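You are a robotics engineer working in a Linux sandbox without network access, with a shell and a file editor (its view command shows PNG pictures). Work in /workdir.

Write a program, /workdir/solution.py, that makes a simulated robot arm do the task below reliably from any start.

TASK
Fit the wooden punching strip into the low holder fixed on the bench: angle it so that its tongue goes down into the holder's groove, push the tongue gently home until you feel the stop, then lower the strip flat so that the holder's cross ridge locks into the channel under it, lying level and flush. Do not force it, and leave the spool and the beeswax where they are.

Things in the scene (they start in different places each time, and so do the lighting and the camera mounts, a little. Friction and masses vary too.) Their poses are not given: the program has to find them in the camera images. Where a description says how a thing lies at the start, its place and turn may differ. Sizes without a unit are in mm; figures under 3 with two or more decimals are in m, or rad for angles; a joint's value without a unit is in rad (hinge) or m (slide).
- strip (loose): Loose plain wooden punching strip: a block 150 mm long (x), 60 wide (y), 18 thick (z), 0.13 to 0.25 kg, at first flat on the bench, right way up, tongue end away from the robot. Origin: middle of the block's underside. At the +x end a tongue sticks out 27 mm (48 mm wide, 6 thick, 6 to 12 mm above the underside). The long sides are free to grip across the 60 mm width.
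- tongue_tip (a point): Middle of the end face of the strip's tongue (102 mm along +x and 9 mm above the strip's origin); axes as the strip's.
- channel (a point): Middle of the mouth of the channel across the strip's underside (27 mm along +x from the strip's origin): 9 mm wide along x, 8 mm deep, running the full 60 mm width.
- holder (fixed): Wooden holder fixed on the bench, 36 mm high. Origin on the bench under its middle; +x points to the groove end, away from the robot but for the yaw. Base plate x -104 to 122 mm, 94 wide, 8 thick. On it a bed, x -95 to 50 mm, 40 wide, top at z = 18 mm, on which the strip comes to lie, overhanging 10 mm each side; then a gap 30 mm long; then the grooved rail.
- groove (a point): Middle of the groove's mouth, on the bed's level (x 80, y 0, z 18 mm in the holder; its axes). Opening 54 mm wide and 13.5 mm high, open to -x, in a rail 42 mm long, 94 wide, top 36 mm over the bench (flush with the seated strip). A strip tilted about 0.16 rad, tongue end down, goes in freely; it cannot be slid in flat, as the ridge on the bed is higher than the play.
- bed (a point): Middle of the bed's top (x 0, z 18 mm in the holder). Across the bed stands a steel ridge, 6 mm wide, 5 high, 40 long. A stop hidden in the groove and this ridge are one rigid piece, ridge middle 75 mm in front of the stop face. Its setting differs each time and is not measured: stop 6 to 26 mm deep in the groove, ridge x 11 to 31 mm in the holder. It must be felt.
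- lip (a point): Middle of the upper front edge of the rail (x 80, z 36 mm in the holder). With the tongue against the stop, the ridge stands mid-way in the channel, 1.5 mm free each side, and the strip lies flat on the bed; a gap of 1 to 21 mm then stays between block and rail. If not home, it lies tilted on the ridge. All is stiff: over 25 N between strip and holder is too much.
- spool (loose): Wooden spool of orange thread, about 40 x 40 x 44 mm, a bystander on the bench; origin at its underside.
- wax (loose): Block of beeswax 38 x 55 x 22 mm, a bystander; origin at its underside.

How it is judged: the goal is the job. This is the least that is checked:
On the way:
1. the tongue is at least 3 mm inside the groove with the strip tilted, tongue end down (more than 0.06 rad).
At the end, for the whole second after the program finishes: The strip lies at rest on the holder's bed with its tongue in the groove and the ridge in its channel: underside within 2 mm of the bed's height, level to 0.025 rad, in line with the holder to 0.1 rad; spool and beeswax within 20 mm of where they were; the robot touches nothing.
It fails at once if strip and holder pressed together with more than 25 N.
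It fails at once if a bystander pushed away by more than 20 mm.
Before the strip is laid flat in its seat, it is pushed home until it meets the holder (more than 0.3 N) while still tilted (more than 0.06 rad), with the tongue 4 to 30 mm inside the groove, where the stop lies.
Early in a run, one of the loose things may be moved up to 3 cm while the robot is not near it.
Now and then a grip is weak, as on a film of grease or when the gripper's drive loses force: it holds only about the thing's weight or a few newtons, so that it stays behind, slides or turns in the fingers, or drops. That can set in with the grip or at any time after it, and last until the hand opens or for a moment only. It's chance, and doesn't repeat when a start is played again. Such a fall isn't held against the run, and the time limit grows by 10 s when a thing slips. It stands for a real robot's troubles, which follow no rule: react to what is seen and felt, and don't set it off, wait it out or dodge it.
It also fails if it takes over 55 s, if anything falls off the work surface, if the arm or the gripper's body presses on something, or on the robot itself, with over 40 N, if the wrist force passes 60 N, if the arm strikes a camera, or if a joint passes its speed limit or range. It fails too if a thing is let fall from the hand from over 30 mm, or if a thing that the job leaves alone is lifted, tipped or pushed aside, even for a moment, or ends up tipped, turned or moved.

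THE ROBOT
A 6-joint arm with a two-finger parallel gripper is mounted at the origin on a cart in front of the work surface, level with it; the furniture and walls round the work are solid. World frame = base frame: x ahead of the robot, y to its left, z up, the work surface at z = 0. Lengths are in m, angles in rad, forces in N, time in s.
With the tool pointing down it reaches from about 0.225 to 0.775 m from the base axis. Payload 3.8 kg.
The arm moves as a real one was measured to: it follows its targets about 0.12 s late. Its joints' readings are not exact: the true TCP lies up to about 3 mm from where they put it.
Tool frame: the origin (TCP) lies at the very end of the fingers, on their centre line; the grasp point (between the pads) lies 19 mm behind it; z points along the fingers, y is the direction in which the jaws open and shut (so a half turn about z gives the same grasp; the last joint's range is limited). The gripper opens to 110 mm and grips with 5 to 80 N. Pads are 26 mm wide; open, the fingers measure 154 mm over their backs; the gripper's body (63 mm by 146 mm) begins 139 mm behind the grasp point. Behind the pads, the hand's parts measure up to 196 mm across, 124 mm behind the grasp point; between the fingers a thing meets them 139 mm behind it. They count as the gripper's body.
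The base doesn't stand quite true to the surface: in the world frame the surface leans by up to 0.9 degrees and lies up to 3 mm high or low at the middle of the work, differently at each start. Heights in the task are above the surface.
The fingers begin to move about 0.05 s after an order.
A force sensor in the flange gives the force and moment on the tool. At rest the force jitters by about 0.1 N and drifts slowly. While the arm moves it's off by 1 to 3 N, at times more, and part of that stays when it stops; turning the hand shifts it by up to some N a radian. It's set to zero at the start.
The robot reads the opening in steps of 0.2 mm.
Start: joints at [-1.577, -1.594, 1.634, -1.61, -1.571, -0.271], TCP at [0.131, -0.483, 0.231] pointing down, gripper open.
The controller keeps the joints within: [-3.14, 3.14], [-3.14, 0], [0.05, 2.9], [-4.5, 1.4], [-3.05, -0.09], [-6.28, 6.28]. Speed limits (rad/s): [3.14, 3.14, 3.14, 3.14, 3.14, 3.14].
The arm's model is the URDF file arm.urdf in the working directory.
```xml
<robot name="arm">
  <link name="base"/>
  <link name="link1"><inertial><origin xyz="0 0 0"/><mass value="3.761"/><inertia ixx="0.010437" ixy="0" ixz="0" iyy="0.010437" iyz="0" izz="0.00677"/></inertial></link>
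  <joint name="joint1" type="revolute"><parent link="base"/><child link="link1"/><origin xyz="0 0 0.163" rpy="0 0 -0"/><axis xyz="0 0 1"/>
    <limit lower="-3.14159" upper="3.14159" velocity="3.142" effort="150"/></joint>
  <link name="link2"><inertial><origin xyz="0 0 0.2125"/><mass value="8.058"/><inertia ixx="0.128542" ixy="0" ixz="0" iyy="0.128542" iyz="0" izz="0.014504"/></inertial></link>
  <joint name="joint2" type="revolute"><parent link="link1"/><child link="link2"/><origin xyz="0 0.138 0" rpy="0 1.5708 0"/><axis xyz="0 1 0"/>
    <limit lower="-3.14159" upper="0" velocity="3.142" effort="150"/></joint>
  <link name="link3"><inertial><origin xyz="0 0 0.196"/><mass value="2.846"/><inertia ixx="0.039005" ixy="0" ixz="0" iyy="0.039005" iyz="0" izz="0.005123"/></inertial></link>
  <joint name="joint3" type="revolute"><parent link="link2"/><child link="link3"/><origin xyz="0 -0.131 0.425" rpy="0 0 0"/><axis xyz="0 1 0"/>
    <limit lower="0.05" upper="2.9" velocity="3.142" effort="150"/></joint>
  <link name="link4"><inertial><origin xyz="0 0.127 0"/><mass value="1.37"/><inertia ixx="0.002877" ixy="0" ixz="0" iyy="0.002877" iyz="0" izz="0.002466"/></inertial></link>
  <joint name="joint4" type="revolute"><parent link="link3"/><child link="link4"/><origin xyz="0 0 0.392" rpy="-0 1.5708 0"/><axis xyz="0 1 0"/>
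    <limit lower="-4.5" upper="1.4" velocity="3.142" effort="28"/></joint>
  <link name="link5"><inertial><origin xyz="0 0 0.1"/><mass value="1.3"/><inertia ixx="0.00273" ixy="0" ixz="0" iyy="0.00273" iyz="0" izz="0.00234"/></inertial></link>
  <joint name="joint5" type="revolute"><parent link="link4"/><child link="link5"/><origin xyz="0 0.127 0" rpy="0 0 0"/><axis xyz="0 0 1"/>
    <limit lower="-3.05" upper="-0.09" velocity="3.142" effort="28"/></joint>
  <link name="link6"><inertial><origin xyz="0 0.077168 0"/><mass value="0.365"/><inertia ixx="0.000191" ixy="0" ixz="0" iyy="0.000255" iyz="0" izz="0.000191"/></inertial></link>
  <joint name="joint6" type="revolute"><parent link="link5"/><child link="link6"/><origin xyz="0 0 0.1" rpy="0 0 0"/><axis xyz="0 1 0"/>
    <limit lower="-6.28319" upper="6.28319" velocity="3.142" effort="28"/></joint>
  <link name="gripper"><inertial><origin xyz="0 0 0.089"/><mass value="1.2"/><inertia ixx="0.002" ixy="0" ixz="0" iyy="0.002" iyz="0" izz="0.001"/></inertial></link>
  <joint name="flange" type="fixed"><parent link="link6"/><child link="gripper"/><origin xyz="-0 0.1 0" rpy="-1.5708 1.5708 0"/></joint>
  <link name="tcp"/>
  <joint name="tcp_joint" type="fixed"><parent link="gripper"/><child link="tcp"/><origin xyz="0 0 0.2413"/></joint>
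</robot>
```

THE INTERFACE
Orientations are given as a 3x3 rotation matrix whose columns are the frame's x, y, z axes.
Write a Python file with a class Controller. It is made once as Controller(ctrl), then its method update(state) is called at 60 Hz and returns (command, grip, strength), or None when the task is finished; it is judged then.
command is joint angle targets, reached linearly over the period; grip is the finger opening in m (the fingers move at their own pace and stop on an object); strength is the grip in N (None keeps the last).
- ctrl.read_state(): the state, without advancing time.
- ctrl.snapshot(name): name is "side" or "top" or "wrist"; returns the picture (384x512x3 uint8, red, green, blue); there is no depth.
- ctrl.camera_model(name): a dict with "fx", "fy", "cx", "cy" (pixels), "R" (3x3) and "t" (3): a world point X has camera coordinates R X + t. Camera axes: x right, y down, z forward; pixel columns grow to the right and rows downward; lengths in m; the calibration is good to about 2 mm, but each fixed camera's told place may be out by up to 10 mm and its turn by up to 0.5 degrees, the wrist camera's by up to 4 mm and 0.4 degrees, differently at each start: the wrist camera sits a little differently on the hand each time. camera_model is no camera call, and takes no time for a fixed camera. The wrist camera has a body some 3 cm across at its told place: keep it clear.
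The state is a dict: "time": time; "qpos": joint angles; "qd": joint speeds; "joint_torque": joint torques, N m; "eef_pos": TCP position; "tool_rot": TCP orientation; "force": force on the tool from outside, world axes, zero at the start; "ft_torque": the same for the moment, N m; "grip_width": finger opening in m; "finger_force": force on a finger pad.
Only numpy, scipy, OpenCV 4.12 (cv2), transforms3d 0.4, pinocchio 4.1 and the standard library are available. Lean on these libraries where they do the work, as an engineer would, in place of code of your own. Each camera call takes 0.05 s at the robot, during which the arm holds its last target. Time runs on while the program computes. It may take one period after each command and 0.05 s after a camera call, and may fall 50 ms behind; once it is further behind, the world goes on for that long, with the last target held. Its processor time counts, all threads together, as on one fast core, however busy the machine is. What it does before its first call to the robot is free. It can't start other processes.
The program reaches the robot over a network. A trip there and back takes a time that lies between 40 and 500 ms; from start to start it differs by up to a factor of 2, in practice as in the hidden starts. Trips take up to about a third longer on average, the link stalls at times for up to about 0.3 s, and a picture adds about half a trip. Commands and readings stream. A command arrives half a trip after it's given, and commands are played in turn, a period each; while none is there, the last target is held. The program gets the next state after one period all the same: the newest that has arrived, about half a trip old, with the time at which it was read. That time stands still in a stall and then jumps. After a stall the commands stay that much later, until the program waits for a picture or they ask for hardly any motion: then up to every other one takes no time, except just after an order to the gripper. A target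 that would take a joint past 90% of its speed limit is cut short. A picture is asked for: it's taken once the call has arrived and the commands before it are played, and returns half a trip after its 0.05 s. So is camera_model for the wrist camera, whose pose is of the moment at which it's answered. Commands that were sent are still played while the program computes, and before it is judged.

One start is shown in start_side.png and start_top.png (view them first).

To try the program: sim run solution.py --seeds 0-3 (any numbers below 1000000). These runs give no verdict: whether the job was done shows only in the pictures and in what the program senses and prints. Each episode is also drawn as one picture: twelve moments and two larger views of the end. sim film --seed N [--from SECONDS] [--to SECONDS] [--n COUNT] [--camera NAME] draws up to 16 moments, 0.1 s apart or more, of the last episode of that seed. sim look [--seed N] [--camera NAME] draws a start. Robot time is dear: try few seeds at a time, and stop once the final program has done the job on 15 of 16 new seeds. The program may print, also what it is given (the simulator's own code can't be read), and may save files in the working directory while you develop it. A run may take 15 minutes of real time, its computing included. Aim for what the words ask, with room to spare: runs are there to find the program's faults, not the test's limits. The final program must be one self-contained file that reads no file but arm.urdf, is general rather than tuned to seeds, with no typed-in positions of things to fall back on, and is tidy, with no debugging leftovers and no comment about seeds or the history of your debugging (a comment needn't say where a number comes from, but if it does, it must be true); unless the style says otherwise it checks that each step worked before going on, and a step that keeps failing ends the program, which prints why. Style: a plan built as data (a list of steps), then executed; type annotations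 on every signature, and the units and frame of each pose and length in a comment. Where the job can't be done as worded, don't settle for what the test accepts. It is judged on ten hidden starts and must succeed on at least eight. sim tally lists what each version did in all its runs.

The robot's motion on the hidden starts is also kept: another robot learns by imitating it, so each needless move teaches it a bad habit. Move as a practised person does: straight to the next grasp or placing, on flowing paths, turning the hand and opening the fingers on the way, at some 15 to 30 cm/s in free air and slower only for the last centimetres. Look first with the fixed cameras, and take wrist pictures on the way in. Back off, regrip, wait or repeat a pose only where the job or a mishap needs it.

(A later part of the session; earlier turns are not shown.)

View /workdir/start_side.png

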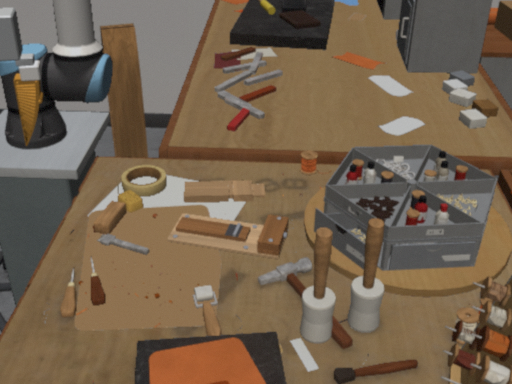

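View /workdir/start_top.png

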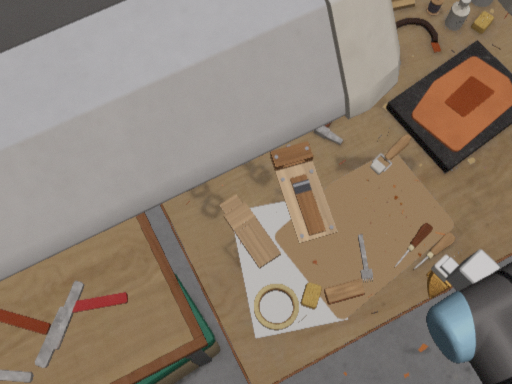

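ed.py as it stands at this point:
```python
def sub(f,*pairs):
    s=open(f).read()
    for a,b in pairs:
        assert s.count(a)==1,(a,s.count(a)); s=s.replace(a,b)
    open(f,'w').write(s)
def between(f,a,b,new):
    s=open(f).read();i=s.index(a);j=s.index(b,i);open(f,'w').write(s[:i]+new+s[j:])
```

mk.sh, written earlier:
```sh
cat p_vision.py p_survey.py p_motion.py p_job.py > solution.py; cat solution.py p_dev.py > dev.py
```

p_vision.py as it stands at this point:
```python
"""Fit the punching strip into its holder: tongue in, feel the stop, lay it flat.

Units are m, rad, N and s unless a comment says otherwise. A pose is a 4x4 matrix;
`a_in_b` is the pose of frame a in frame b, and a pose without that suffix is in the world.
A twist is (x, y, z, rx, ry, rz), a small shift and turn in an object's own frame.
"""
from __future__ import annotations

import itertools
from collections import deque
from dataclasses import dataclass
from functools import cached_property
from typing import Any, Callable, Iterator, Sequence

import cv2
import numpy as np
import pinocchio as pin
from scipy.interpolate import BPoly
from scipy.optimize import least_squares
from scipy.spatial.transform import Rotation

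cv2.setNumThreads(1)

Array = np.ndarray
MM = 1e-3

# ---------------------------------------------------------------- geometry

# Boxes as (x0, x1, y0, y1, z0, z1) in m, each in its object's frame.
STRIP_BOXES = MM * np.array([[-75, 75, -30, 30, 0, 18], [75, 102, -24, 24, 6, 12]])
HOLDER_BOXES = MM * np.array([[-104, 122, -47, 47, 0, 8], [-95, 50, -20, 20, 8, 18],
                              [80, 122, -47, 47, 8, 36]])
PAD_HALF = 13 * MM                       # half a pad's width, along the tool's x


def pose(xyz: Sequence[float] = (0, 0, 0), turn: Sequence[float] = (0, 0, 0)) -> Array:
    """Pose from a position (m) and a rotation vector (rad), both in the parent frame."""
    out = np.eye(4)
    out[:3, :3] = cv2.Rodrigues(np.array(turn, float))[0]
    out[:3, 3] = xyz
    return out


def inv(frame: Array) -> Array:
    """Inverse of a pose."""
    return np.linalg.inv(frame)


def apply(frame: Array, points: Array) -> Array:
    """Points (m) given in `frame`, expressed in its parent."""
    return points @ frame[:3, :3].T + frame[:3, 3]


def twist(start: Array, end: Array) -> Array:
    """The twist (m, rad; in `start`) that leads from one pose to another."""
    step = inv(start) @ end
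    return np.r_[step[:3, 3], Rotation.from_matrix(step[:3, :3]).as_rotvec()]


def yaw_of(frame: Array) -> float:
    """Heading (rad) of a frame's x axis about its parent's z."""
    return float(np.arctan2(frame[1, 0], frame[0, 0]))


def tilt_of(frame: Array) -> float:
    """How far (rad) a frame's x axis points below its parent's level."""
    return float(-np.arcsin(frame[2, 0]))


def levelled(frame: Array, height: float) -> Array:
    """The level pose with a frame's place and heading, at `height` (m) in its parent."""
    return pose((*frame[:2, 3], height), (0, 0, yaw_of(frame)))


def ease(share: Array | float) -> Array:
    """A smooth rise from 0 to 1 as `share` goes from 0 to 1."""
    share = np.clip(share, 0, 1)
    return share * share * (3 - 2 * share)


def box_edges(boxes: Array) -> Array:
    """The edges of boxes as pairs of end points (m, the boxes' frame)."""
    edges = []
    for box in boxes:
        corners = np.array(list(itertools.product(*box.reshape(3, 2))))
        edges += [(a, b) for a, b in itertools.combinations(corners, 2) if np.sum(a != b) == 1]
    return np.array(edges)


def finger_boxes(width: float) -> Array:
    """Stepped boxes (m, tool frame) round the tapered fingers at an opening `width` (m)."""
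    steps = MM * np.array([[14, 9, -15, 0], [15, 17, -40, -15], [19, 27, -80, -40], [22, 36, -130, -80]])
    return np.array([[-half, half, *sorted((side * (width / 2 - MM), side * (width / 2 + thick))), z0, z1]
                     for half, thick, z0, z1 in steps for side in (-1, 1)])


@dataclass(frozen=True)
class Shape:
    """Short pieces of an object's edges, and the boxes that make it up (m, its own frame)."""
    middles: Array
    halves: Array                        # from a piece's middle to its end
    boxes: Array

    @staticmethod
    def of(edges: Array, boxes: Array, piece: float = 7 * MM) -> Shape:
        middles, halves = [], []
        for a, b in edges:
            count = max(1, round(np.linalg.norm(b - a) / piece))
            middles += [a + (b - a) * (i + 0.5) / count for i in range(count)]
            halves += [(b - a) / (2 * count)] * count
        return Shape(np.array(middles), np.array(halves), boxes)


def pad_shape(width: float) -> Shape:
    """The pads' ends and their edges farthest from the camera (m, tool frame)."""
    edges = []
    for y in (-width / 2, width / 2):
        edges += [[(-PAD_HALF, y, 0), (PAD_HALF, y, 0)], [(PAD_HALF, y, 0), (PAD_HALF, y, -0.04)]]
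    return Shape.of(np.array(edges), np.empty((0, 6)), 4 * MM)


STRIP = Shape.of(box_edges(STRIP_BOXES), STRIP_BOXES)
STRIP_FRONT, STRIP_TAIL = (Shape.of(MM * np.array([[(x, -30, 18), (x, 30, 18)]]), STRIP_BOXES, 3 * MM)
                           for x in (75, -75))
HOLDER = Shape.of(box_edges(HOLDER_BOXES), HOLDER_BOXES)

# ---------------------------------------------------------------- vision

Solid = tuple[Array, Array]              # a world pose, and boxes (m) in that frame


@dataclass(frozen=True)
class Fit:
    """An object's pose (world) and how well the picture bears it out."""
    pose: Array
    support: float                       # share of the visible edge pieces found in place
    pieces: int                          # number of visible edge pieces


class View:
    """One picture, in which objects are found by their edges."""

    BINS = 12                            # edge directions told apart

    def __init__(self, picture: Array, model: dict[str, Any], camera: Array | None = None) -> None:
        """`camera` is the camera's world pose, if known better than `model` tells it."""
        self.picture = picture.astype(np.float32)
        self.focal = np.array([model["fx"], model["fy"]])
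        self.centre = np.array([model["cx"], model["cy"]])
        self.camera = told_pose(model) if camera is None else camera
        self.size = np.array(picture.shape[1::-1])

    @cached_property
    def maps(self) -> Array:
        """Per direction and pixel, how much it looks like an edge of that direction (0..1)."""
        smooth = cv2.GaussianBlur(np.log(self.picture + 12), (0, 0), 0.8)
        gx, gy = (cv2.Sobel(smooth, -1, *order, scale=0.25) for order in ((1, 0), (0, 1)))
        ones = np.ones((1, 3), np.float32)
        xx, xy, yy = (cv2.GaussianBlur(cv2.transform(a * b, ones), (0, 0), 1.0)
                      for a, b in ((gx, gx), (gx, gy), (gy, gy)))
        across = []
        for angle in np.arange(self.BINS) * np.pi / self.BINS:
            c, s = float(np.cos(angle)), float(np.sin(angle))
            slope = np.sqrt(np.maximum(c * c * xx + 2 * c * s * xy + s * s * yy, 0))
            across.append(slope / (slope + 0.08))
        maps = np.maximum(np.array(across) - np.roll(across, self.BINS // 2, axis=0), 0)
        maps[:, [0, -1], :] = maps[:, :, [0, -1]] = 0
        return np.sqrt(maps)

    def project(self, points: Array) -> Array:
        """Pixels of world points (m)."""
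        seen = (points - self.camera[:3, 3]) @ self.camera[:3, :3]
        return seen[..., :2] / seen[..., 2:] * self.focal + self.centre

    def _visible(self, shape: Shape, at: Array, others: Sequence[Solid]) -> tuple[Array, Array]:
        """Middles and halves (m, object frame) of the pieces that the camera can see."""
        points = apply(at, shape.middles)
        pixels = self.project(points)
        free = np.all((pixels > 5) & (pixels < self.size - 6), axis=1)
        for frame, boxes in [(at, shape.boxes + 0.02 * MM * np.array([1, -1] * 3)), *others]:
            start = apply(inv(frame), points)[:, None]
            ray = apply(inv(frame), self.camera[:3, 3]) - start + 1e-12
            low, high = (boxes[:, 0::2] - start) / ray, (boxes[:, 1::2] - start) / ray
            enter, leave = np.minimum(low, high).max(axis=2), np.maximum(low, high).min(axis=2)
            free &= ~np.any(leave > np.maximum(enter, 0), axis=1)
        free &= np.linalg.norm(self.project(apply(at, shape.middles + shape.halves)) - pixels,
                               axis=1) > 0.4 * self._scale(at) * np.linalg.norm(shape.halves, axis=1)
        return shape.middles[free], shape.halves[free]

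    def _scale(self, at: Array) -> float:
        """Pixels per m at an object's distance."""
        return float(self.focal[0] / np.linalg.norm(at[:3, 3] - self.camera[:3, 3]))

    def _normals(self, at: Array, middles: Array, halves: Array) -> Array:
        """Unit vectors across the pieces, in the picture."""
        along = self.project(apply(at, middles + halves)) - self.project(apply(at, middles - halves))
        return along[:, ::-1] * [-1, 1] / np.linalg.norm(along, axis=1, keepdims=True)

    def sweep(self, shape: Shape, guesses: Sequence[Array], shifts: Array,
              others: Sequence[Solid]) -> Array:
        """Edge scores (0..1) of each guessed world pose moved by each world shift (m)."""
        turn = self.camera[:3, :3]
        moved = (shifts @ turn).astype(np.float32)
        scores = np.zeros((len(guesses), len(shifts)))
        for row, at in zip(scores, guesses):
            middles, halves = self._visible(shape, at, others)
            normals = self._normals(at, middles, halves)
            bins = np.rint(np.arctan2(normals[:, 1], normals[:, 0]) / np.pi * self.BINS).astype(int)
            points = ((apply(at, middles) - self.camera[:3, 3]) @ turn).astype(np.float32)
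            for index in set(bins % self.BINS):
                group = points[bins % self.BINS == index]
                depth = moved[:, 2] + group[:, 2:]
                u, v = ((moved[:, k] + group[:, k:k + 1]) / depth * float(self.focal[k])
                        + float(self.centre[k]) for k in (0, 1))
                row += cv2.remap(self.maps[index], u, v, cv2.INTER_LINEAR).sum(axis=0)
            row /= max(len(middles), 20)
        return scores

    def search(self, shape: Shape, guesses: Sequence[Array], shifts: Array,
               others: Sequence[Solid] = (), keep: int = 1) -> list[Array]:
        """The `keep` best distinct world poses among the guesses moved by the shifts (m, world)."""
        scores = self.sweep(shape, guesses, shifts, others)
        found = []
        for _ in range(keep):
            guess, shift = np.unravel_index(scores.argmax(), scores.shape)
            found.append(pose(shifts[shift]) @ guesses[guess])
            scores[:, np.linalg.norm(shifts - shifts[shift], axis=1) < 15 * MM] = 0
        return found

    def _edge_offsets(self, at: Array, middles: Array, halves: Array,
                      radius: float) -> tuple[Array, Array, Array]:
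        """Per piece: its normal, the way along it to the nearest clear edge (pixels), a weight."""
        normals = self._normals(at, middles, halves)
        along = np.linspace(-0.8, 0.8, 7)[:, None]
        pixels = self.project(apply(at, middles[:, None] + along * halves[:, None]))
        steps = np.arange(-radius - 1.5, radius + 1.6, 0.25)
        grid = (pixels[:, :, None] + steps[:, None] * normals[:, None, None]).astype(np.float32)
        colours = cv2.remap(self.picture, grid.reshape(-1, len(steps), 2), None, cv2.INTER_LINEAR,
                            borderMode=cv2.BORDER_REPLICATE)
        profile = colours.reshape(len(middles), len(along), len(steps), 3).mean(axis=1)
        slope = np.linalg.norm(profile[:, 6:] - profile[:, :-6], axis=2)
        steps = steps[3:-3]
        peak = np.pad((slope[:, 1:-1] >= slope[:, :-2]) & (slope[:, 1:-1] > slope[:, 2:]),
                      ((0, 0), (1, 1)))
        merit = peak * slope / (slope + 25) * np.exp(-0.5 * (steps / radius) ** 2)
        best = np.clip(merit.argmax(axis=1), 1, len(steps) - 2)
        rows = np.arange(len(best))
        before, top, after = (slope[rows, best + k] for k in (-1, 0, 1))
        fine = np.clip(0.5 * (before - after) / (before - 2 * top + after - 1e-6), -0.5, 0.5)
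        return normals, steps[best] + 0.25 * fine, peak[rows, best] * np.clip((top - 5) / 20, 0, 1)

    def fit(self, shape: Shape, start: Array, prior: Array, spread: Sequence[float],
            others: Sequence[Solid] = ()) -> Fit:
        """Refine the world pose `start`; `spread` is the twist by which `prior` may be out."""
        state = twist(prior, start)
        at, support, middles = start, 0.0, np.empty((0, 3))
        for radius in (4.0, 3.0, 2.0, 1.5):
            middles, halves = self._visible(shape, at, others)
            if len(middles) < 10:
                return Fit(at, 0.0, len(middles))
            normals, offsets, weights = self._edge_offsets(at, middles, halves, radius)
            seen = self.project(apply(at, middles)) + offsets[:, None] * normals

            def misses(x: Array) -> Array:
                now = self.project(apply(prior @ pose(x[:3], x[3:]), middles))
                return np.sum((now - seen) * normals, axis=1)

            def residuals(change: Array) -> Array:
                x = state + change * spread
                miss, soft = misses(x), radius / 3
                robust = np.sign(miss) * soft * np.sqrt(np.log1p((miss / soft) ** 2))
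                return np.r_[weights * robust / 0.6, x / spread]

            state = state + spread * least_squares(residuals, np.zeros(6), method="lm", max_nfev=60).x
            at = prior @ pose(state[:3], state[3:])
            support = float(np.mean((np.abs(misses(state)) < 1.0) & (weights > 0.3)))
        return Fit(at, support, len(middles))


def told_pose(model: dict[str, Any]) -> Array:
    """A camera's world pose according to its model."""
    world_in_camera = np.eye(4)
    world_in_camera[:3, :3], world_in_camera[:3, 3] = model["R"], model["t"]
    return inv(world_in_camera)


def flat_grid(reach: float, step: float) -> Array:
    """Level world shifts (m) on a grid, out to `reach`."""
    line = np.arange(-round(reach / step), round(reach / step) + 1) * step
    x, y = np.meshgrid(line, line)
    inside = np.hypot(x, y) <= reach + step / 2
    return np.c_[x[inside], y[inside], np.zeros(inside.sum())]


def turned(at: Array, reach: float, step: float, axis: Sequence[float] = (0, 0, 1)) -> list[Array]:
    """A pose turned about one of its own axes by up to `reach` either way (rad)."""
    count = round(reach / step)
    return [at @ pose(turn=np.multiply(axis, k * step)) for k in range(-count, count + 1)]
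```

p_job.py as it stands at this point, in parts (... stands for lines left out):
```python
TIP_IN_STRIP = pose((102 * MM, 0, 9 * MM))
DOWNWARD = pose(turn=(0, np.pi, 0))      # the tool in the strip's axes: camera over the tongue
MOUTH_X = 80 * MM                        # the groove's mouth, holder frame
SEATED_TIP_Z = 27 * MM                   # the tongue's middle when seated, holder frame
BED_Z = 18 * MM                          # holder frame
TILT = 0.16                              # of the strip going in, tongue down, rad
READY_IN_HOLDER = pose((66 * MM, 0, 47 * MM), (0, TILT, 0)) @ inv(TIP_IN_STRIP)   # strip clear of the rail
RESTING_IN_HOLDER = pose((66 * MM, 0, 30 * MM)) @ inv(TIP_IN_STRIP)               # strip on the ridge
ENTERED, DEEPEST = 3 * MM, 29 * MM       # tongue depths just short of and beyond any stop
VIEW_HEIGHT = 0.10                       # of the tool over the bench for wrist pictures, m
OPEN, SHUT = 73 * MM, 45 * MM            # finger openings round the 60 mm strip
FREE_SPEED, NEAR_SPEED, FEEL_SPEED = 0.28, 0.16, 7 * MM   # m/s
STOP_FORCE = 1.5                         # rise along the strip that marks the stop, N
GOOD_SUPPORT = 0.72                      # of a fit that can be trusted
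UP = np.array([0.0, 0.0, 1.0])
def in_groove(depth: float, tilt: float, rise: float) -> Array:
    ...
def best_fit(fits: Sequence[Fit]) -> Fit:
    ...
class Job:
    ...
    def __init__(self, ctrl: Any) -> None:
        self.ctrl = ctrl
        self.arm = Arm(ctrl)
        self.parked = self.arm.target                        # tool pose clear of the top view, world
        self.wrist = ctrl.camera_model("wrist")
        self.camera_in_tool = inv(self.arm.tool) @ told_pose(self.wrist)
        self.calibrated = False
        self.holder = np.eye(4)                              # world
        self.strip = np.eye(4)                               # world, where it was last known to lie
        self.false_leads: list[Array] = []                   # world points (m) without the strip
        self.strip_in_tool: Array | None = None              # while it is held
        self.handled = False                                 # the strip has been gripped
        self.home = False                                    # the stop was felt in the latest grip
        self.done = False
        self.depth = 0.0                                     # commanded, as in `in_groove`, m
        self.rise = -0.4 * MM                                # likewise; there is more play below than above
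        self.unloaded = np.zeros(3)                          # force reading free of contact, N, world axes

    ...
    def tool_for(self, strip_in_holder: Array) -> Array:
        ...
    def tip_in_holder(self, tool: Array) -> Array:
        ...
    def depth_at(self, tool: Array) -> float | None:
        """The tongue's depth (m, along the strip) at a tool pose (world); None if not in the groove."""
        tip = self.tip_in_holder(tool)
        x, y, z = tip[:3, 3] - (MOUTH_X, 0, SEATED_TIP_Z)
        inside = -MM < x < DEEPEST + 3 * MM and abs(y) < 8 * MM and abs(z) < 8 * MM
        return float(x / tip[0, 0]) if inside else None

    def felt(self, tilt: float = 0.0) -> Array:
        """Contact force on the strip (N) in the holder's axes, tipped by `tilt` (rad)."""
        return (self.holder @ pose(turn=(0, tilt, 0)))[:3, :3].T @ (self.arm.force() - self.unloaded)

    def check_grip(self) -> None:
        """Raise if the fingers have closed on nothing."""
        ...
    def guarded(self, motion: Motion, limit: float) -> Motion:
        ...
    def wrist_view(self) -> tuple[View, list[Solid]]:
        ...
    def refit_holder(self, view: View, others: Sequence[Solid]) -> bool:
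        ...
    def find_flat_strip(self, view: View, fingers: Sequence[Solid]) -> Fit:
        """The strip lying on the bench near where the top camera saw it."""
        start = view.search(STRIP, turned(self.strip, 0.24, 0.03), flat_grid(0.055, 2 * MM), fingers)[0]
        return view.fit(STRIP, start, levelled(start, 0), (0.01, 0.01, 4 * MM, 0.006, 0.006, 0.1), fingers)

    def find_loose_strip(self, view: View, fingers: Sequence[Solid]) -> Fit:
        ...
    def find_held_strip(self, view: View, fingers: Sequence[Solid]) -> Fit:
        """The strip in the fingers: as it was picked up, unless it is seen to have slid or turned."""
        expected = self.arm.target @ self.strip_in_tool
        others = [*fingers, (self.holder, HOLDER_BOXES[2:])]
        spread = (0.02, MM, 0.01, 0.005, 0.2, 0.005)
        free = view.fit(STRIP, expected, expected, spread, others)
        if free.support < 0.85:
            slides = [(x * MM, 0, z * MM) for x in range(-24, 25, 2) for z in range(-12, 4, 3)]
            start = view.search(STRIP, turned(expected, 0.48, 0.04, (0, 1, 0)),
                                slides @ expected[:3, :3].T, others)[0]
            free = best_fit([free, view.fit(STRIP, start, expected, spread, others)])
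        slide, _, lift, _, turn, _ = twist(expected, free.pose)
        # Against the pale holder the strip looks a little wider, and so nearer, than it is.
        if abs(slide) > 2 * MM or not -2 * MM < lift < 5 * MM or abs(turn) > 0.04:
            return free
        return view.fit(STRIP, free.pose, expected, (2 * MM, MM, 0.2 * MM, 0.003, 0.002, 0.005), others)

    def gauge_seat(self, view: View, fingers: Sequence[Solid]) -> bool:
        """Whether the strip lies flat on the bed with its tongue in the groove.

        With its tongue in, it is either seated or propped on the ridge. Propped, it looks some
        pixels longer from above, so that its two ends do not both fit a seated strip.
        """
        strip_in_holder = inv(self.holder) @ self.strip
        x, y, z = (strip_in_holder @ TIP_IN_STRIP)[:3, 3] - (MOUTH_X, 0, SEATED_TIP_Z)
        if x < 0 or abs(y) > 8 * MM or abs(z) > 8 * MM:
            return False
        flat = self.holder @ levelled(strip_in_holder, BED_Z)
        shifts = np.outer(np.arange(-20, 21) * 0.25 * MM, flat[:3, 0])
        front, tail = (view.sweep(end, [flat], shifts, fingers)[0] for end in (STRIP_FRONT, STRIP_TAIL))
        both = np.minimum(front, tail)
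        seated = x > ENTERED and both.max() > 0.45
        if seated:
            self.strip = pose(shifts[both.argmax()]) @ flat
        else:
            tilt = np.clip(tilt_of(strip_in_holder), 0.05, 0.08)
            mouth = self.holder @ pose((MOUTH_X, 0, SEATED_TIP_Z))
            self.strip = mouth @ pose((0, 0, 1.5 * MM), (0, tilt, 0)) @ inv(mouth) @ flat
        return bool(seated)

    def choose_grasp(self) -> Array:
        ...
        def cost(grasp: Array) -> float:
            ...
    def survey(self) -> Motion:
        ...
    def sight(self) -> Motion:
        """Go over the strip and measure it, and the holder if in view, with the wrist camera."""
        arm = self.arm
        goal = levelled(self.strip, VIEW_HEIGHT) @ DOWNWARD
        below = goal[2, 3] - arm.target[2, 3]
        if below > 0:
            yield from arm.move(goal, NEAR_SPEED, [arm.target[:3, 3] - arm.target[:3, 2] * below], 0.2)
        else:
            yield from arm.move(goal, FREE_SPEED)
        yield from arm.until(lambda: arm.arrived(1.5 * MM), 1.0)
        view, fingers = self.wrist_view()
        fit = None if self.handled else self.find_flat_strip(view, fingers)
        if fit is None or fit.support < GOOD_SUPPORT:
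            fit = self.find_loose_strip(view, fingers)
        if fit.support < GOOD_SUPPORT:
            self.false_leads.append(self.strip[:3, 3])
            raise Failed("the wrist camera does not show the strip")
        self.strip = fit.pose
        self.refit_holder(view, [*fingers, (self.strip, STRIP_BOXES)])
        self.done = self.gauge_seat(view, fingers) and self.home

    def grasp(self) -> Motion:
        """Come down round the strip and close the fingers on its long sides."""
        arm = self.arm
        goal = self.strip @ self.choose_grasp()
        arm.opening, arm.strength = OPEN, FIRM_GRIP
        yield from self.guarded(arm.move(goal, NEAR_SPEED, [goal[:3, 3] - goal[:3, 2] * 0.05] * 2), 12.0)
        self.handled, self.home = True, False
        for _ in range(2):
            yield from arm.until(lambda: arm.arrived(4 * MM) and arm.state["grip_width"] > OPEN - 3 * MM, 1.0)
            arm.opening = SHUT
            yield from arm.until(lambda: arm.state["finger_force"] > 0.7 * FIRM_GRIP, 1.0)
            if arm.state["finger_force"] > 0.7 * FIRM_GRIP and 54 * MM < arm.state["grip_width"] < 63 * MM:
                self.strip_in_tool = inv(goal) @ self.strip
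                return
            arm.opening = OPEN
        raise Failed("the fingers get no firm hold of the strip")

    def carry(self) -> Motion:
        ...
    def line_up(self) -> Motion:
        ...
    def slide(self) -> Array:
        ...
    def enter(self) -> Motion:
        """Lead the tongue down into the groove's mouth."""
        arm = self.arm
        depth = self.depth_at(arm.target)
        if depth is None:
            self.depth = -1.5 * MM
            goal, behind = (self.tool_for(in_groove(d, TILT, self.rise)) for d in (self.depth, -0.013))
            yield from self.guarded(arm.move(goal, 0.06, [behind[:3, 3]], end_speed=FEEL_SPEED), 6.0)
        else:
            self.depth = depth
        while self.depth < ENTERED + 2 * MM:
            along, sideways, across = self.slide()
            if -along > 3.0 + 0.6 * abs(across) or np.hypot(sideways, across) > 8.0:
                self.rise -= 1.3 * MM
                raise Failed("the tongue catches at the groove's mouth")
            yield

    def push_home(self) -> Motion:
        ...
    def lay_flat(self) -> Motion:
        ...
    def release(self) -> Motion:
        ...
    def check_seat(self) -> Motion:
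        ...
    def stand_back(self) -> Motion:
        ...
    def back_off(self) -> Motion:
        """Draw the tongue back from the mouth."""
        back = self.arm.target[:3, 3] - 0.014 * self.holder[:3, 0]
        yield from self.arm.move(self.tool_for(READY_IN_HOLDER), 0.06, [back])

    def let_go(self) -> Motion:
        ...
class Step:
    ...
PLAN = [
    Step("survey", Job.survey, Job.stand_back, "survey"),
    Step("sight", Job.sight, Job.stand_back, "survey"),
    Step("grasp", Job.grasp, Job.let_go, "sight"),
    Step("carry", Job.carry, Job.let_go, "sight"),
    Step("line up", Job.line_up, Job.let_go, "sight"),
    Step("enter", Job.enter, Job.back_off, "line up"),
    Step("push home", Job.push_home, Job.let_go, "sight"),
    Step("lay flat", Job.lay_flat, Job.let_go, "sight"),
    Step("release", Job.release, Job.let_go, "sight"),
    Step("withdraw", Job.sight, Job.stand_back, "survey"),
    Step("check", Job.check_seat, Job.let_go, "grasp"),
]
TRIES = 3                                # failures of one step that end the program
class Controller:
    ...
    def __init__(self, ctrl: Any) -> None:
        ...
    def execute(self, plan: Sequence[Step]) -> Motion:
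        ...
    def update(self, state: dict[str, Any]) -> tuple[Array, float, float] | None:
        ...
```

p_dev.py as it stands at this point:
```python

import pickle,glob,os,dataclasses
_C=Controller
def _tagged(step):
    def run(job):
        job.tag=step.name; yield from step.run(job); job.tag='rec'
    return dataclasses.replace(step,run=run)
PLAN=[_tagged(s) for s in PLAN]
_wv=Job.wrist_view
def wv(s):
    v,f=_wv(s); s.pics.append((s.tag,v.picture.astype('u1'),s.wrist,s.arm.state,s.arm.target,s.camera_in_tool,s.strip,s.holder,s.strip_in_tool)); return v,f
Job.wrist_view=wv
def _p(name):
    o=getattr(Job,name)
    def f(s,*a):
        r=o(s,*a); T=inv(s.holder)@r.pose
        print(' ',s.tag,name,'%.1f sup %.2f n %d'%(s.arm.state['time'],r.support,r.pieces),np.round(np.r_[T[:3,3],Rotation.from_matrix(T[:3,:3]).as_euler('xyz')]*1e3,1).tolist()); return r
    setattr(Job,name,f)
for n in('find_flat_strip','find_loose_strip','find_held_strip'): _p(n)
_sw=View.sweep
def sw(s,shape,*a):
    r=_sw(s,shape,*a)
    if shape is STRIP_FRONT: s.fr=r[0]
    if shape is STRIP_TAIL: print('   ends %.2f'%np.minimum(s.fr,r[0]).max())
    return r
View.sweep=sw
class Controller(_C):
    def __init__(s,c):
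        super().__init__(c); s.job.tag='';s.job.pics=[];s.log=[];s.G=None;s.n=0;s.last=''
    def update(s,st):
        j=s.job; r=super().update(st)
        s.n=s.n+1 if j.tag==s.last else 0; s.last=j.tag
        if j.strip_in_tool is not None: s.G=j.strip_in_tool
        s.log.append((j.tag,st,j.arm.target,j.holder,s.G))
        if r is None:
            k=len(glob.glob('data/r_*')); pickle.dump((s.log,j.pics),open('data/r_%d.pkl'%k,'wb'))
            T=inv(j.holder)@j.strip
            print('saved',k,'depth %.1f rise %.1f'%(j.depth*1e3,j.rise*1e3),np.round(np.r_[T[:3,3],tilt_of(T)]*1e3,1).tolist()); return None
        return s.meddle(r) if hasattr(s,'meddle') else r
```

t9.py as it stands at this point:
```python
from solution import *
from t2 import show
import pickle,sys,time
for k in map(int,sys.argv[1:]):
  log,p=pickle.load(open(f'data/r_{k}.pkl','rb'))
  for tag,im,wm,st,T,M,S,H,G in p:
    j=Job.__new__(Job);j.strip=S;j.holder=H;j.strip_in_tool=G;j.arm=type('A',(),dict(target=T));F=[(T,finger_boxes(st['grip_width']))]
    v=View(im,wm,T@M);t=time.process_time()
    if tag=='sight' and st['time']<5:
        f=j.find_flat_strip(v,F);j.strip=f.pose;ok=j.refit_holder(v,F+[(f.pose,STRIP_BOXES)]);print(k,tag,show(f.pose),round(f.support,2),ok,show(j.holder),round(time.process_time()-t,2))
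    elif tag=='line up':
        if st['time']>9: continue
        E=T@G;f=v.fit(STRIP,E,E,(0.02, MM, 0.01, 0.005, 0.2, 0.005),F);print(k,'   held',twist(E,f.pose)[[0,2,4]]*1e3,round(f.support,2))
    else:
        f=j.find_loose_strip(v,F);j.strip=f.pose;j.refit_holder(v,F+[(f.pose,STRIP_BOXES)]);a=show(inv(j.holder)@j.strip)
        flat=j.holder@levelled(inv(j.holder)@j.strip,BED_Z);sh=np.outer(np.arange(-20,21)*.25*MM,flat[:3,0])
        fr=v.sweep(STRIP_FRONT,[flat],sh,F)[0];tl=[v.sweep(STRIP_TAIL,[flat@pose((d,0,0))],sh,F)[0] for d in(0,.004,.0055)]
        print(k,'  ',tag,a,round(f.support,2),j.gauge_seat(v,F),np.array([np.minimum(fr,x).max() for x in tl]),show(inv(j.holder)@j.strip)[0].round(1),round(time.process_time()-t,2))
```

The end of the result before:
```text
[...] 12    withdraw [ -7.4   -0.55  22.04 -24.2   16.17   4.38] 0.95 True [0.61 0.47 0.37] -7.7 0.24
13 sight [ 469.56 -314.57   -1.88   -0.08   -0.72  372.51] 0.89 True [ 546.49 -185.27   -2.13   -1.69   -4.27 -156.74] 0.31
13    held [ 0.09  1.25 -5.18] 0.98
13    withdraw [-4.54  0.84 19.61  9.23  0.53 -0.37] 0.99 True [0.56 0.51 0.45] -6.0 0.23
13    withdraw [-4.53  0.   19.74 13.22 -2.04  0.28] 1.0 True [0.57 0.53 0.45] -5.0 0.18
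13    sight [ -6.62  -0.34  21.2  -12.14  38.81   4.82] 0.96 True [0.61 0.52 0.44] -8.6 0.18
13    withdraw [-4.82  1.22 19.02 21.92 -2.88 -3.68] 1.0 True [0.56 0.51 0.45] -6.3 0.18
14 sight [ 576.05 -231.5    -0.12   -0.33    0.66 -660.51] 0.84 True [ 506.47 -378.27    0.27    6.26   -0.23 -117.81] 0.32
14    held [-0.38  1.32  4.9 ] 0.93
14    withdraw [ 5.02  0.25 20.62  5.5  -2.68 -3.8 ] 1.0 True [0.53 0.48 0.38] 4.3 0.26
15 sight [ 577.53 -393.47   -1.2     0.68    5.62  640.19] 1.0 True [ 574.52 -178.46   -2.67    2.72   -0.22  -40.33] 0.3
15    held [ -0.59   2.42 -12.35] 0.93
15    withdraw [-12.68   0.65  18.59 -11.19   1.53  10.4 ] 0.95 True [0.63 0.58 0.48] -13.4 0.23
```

```bash
cd /workdir; python3 - <<'E'
from ed import *
sub('p_vision.py',("def sweep(self, shape: Shape, guesses: Sequence[Array], shifts: Array,\n              others","def _sweep(self, shape: Shape, guesses: Sequence[Array], shifts: Array,\n               others"),("self.sweep(","self._sweep("),
("    def fit(self",'''    def match(self, shape: Shape, at: Array, others: Sequence[Solid]) -> float:
        """How fully (0..1) clear edges lie within a pixel of a shape at the world pose `at`."""
        middles, halves = self._visible(shape, at, others)
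        if not len(middles):
            return 0.0
        _, offsets, weights = self._edge_offsets(at, middles, halves, 1.0)
        return float(np.mean(weights * (np.abs(offsets) < 1.0)))

    def fit(self'''))
sub('p_job.py',("""        shifts = np.outer(np.arange(-20, 21) * 0.25 * MM, flat[:3, 0])
        front, tail = (view.sweep(end, [flat], shifts, fingers)[0] for end in (STRIP_FRONT, STRIP_TAIL))
        both = np.minimum(front, tail)
        seated = x > ENTERED and both.max() > 0.45
        if seated:
            self.strip = pose(shifts[both.argmax()]) @ flat
        else:
""","""        tries = [flat @ pose((shift * MM, 0, 0)) for shift in sorted(np.arange(-3, 3.1, 0.5), key=abs)]
        both = [min(view.match(end, at, fingers) for end in (STRIP_FRONT, STRIP_TAIL)) for at in tries]
        seated = x > ENTERED and max(both) > 0.55
        self.supported = True
        if seated:
            self.strip = tries[int(np.argmax(both))]
        else:
"""),
("""        fit = None if self.handled else self.find_flat_strip(view, fingers)
        if fit is None or fit.support < GOOD_SUPPORT:
""","""        fit = self.find_flat_strip(view, fingers) if self.off_holder(self.strip) else None
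        self.supported = fit is not None and fit.support > GOOD_SUPPORT and self.off_holder(fit.pose)
        if not self.supported:
"""),
("        self.handled = False                                 # the strip has been gripped\n","        self.supported = False                               # its pose was fitted to a known support\n"),
("self.handled, self.home = True, False","self.home = False"),
("if abs(slide) > 2 * MM or not","if not self.supported or abs(slide) > 2 * MM or not"),
("        slide, _, lift","        slide, _, lift"),
("near where the top camera saw it.","near its last known pose."),
("""        start = view.search(STRIP, turned(self.strip, 0.24, 0.03), flat_grid(0.055, 2 * MM), fingers)[0]
        return view.fit(STRIP, start, levelled(start, 0),""","""        guesses = turned(levelled(self.strip, 0), 0.24, 0.03)
        start = view.search(STRIP, guesses, flat_grid(0.055, 2 * MM), fingers)[0]
        return view.fit(STRIP, start, start,"""),
("    def felt(self",'''    def off_holder(self, strip: Array) -> bool:
        """Whether the strip at a world pose is clear of the holder, seen from above."""
        points = apply(inv(self.holder) @ strip, STRIP.middles)[:, :2]
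        plate = HOLDER_BOXES[0]
        return not np.any(np.all((points > plate[[0, 2]]) & (points < plate[[1, 3]]), axis=1))

    def felt(self'''),
("""                self.rise -= 1.3 * MM
""",""),
('''        """Draw the tongue back from the mouth."""
''','''        """Draw the tongue back from the mouth; aim higher next time if it rubbed below, else lower."""
        along, _, across = self.felt(TILT)
        self.rise += 1.3 * MM if across > abs(along) else -1.3 * MM
'''))
between('p_dev.py',"_sw=View.sweep","class Controller(_C)","""_m=View.match
def m(s,shape,*a):
    r=_m(s,shape,*a); s.ms=getattr(s,'ms',[])+[r]
    if len(s.ms)==26: print('   ends %.2f'%np.reshape(s.ms,(13,2)).min(1).max())
    return r
View.match=m
""")
between('t9.py',"        flat=j.holder","        print(k,'  ',tag","""        flat=j.holder@levelled(inv(j.holder)@j.strip,BED_Z);xs=np.arange(-3,3.1,.5)*MM
        fr=np.array([v.match(STRIP_FRONT,flat@pose((x,0,0)),F) for x in xs]);tl=[np.array([v.match(STRIP_TAIL,flat@pose((x+d,0,0)),F) for x in xs]) for d in(0,.004,.0055)]
""")
E
sh mk.sh; python3 t9.py 6 7 8 9 10 11 12 13 14 15 | grep -v held
```

```text
6 sight [ 435.51 -388.41   -2.66    1.37   -5.81   57.3 ] 1.0 True [ 519.36 -190.89    0.24    6.61   -1.14   81.29] 0.41
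6    withdraw [-13.1    1.03  20.43  17.06  -8.2   -3.49] 0.96 True [1.   0.16 0.02] -14.1 0.25
7 sight [ 512.97 -378.37   -2.24    6.02    2.11 -125.36] 0.99 True [ 509.13 -225.5    -2.31   -1.9     0.31  124.06] 0.27
7    withdraw [ -6.44   0.86  18.31   5.69 -12.14  -3.3 ] 0.97 True [0.86 0.11 0.04] -5.4 0.24
8 sight [ 512.09 -154.1    -1.2     0.19   -0.76  184.06] 0.92 True [ 533.8  -312.55   -2.36   -1.93    3.19  113.74] 0.27
8    withdraw [-7.07  0.24 21.57 11.89 48.88  7.26] 0.92 True [0.97 0.07 0.07] -7.6 0.26
8    withdraw [ -7.48  -0.15  21.57 -13.88  23.02   0.39] 0.89 True [0.98 0.03 0.03] -7.0 0.24
9 sight [ 535.02 -346.28   -0.48   -0.73    0.08  492.93] 1.0 True [ 511.06 -172.39    0.18    2.16   13.64 -163.17] 0.3
9    withdraw [ 3.98  1.29 20.99 15.88 -7.63 -0.42] 1.0 True [0.99 0.26 0.01] 2.0 0.24
9    withdraw [ 4.91  0.18 21.96 15.12  1.76  1.22] 1.0 True [1. 0. 0.] 3.4 0.21
9    withdraw [ 4.98  0.15 22.01 14.51 10.28  1.4 ] 1.0 True [0.99 0.   0.  ] 2.0 1.29
10 sight [ 535.01 -346.28   -0.46   -0.67    0.1   493.01] 1.0 True [ 511.05 -172.38    0.15    2.14   13.65 -163.14] 0.29
10    withdraw [ 4.65  1.14 20.43  1.17 12.94  1.18] 0.98 True [1.   0.22 0.01] 2.6 0.23
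11 sight [ 560.29 -200.93   -4.22    0.55    1.85   61.34] 1.0 True [ 528.66 -326.47   -3.57    0.24   -4.8   -15.75] 0.27
11    withdraw [  1.27   0.98  16.16 -18.67  34.65  -0.27] 0.97 True [0.96 0.14 0.03] 1.3 0.26
11    sight [ 3.6  -0.59 21.01 -2.53 81.76  8.31] 0.96 True [0.96 0.01 0.03] 0.6 0.24
11    withdraw [ 1.08  1.68 15.81  5.38 30.5  -0.8 ] 0.99 True [1.   0.33 0.03] 2.1 0.26
12 sight [ 512.09 -154.11   -1.24    0.22   -0.76  184.11] 0.91 True [ 533.8  -312.54   -2.36   -1.76    3.19  113.63] 0.29
12    withdraw [ -7.86  -0.28  21.08 -24.44  31.86   6.06] 0.93 True [1.   0.06 0.05] -7.9 0.23
12    withdraw [-7.43 -0.32 21.71 -9.25 23.17  4.28] 0.94 True [0.95 0.04 0.04] -7.4 0.21
12    withdraw [ -7.4   -0.55  22.04 -24.2   16.17   4.38] 0.95 True [0.99 0.05 0.05] -7.4 0.22
13 sight [ 469.56 -314.57   -1.88   -0.08   -0.72  372.51] 0.89 True [ 546.49 -185.27   -2.13   -1.69   -4.27 -156.74] 0.27
13    withdraw [-4.54  0.84 19.61  9.23  0.53 -0.37] 0.99 True [1.   0.04 0.04] -5.0 0.27
13    withdraw [-4.53  0.   19.74 13.22 -2.04  0.28] 1.0 True [1.   0.03 0.03] -4.5 0.23
13    sight [ -6.62  -0.34  21.2  -12.14  38.81   4.82] 0.96 True [1.   0.06 0.04] -6.6 0.24
13    withdraw [-4.82  1.22 19.02 21.92 -2.88 -3.68] 1.0 True [0.99 0.04 0.04] -5.8 0.24
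14 sight [ 576.05 -231.5    -0.12   -0.33    0.66 -660.51] 0.84 True [ 506.47 -378.27    0.27    6.26   -0.23 -117.81] 0.3
14    withdraw [ 5.02  0.25 20.62  5.5  -2.68 -3.8 ] 1.0 True [0.95 0.13 0.02] 3.5 0.24
15 sight [ 577.53 -393.47   -1.2     0.68    5.62  640.19] 1.0 True [ 574.52 -178.46   -2.67    2.72   -0.22  -40.33] 0.29
15    withdraw [-12.68   0.65  18.59 -11.19   1.53  10.4 ] 0.95 True [1.   0.07 0.01] -12.7 0.39
```

```bash
cd /workdir; sed -i 's/max(both) > 0.55/max(both) > 0.65/' p_job.py; sh mk.sh
cat > inj.sh <<'E'
# name tag tick dur seed
cat dev.py > f_$1.py; cat >> f_$1.py <<F
def meddle(s,r):
    if not hasattr(s,'t0') and s.job.tag=='$2' and s.n>=$3: s.t0=len(s.log); print('  inject at',s.job.arm.state['time'])
    if hasattr(s,'t0') and len(s.log)-s.t0<$4:
        if '$1'=='false': s.job.unloaded=s.job.unloaded+s.job.holder[:3,0]*(4 if len(s.log)==s.t0 else -4 if len(s.log)==s.t0+6 else 0); return r
        return r[0],.066,r[2]
    return r
Controller.meddle=meddle
F
sim run f_$1.py --seeds $5 > f_$1.txt 2>&1
E
sh inj.sh false "push home" 8 10 12; sh inj.sh dropA carry 62 14 15; sh inj.sh stay carry 0 28 16; sh inj.sh dropP "push home" 5 14 13;  cat f_false.txt f_dropA.txt f_stay.txt f_dropP.txt
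```

```text
seed 12: ran (21.81 s, 0.59 s of it while the program computed)
  peaks (forces smoothed over 0.04 s; joint_speed as a share of its limit): {'wrist_N': 11.22, 'joint_speed': 0.48}
  printed:
      sight find_flat_strip 2.9 sup 0.89 n 84 [-49.7, -142.8, -2.0, -0.0, -0.6, 552.7]
      line up find_held_strip 5.9 sup 0.93 n 68 [-37.3, -0.1, 54.8, 0.4, 160.1, 0.7]
      inject at 8.1583
    9.8 s, lay flat: the strip comes to rest tilted
      sight find_loose_strip 11.1 sup 0.99 n 70 [-17.0, 0.0, 27.2, -8.7, 35.2, 2.1]
       ends 0.02
      line up find_held_strip 13.6 sup 0.80 n 60 [-17.1, 0.3, 33.3, 0.3, 160.2, -1.1]
      withdraw find_loose_strip 20.2 sup 0.97 n 71 [-4.8, 0.4, 18.8, 5.7, 14.7, 4.1]
       ends 0.98
    20.2 s: the strip is seated
    saved 16 depth 16.7 rise -0.4 [-5.4, 0.1, 18.0, -0.0]
seed 12 drawn, picture: /workdir/pics/film_18_12.png
1 run
seed 15: ran (19.42 s, 1.09 s of it while the program computed)
  peaks (forces smoothed over 0.04 s; joint_speed as a share of its limit): {'wrist_N': 10.01, 'joint_speed': 0.43}
  printed:
      sight find_flat_strip 2.9 sup 0.97 n 88 [-85.2, -146.1, -4.4, 0.3, -3.0, 40.3]
      inject at 5.825
    6.3 s, line up: the strip has left the fingers
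      sight find_loose_strip 7.5 sup 0.92 n 85 [-38.2, -10.0, 21.6, 32.5, -66.9, -22.6]
      line up find_held_strip 10.5 sup 0.96 n 69 [-36.5, -0.3, 54.1, -0.8, 168.0, 3.7]
      withdraw find_loose_strip 17.6 sup 0.92 n 73 [-8.0, -0.2, 24.9, 17.1, 26.2, 1.5]
       ends 0.95
    17.6 s: the strip is seated
    saved 17 depth 14.6 rise -0.4 [-7.5, -0.1, 18.0, 0.0]
seed 15 drawn, picture: /workdir/pics/film_19_15.png
1 run
seed 16: ran (21.26 s, 1.2 s of it while the program computed)
  peaks (forces smoothed over 0.04 s; joint_speed as a share of its limit): {'wrist_N': 10.74, 'joint_speed': 0.28}
  printed:
      sight find_flat_strip 3.3 sup 1.00 n 84 [98.7, 137.6, 2.5, -1.2, 5.8, 557.0]
      inject at 5.2667
    6.0 s, carry: the strip has left the fingers
      sight find_loose_strip 7.4 sup 0.95 n 100 [98.4, 127.6, 3.0, -13.1, 21.8, 521.6]
      line up find_held_strip 11.5 sup 0.91 n 68 [-36.3, -0.2, 54.4, 0.7, 138.3, -1.6]
      withdraw find_loose_strip 19.5 sup 0.94 n 71 [0.8, 0.2, 19.8, 5.5, -3.3, 2.4]
       ends 0.99
    19.5 s: the strip is seated
    saved 18 depth 22.8 rise -0.3 [-0.7, 0.8, 18.0, 0.0]
seed 16 drawn, picture: /workdir/pics/film_20_16.png
1 run
seed 13: ran (16.14 s, 0.41 s of it while the program computed)
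  peaks (forces smoothed over 0.04 s; joint_speed as a share of its limit): {'wrist_N': 10.16, 'joint_speed': 0.37}
  printed:
      sight find_flat_strip 3.1 sup 1.00 n 69 [43.7, 145.7, 0.6, 0.2, 5.2, -542.6]
      line up find_held_strip 6.5 sup 0.96 n 70 [-37.1, -0.1, 54.7, 0.4, 160.8, 0.6]
      inject at 8.675
      withdraw find_loose_strip 14.5 sup 1.00 n 60 [5.3, -0.5, 22.1, 0.5, 5.4, -1.9]
       ends 0.96
    14.5 s: the strip is seated
    saved 19 depth 26.7 rise 1.3 [2.9, 0.0, 18.0, -0.0]
seed 13 drawn, picture: /workdir/pics/film_21_13.png
1 run
```

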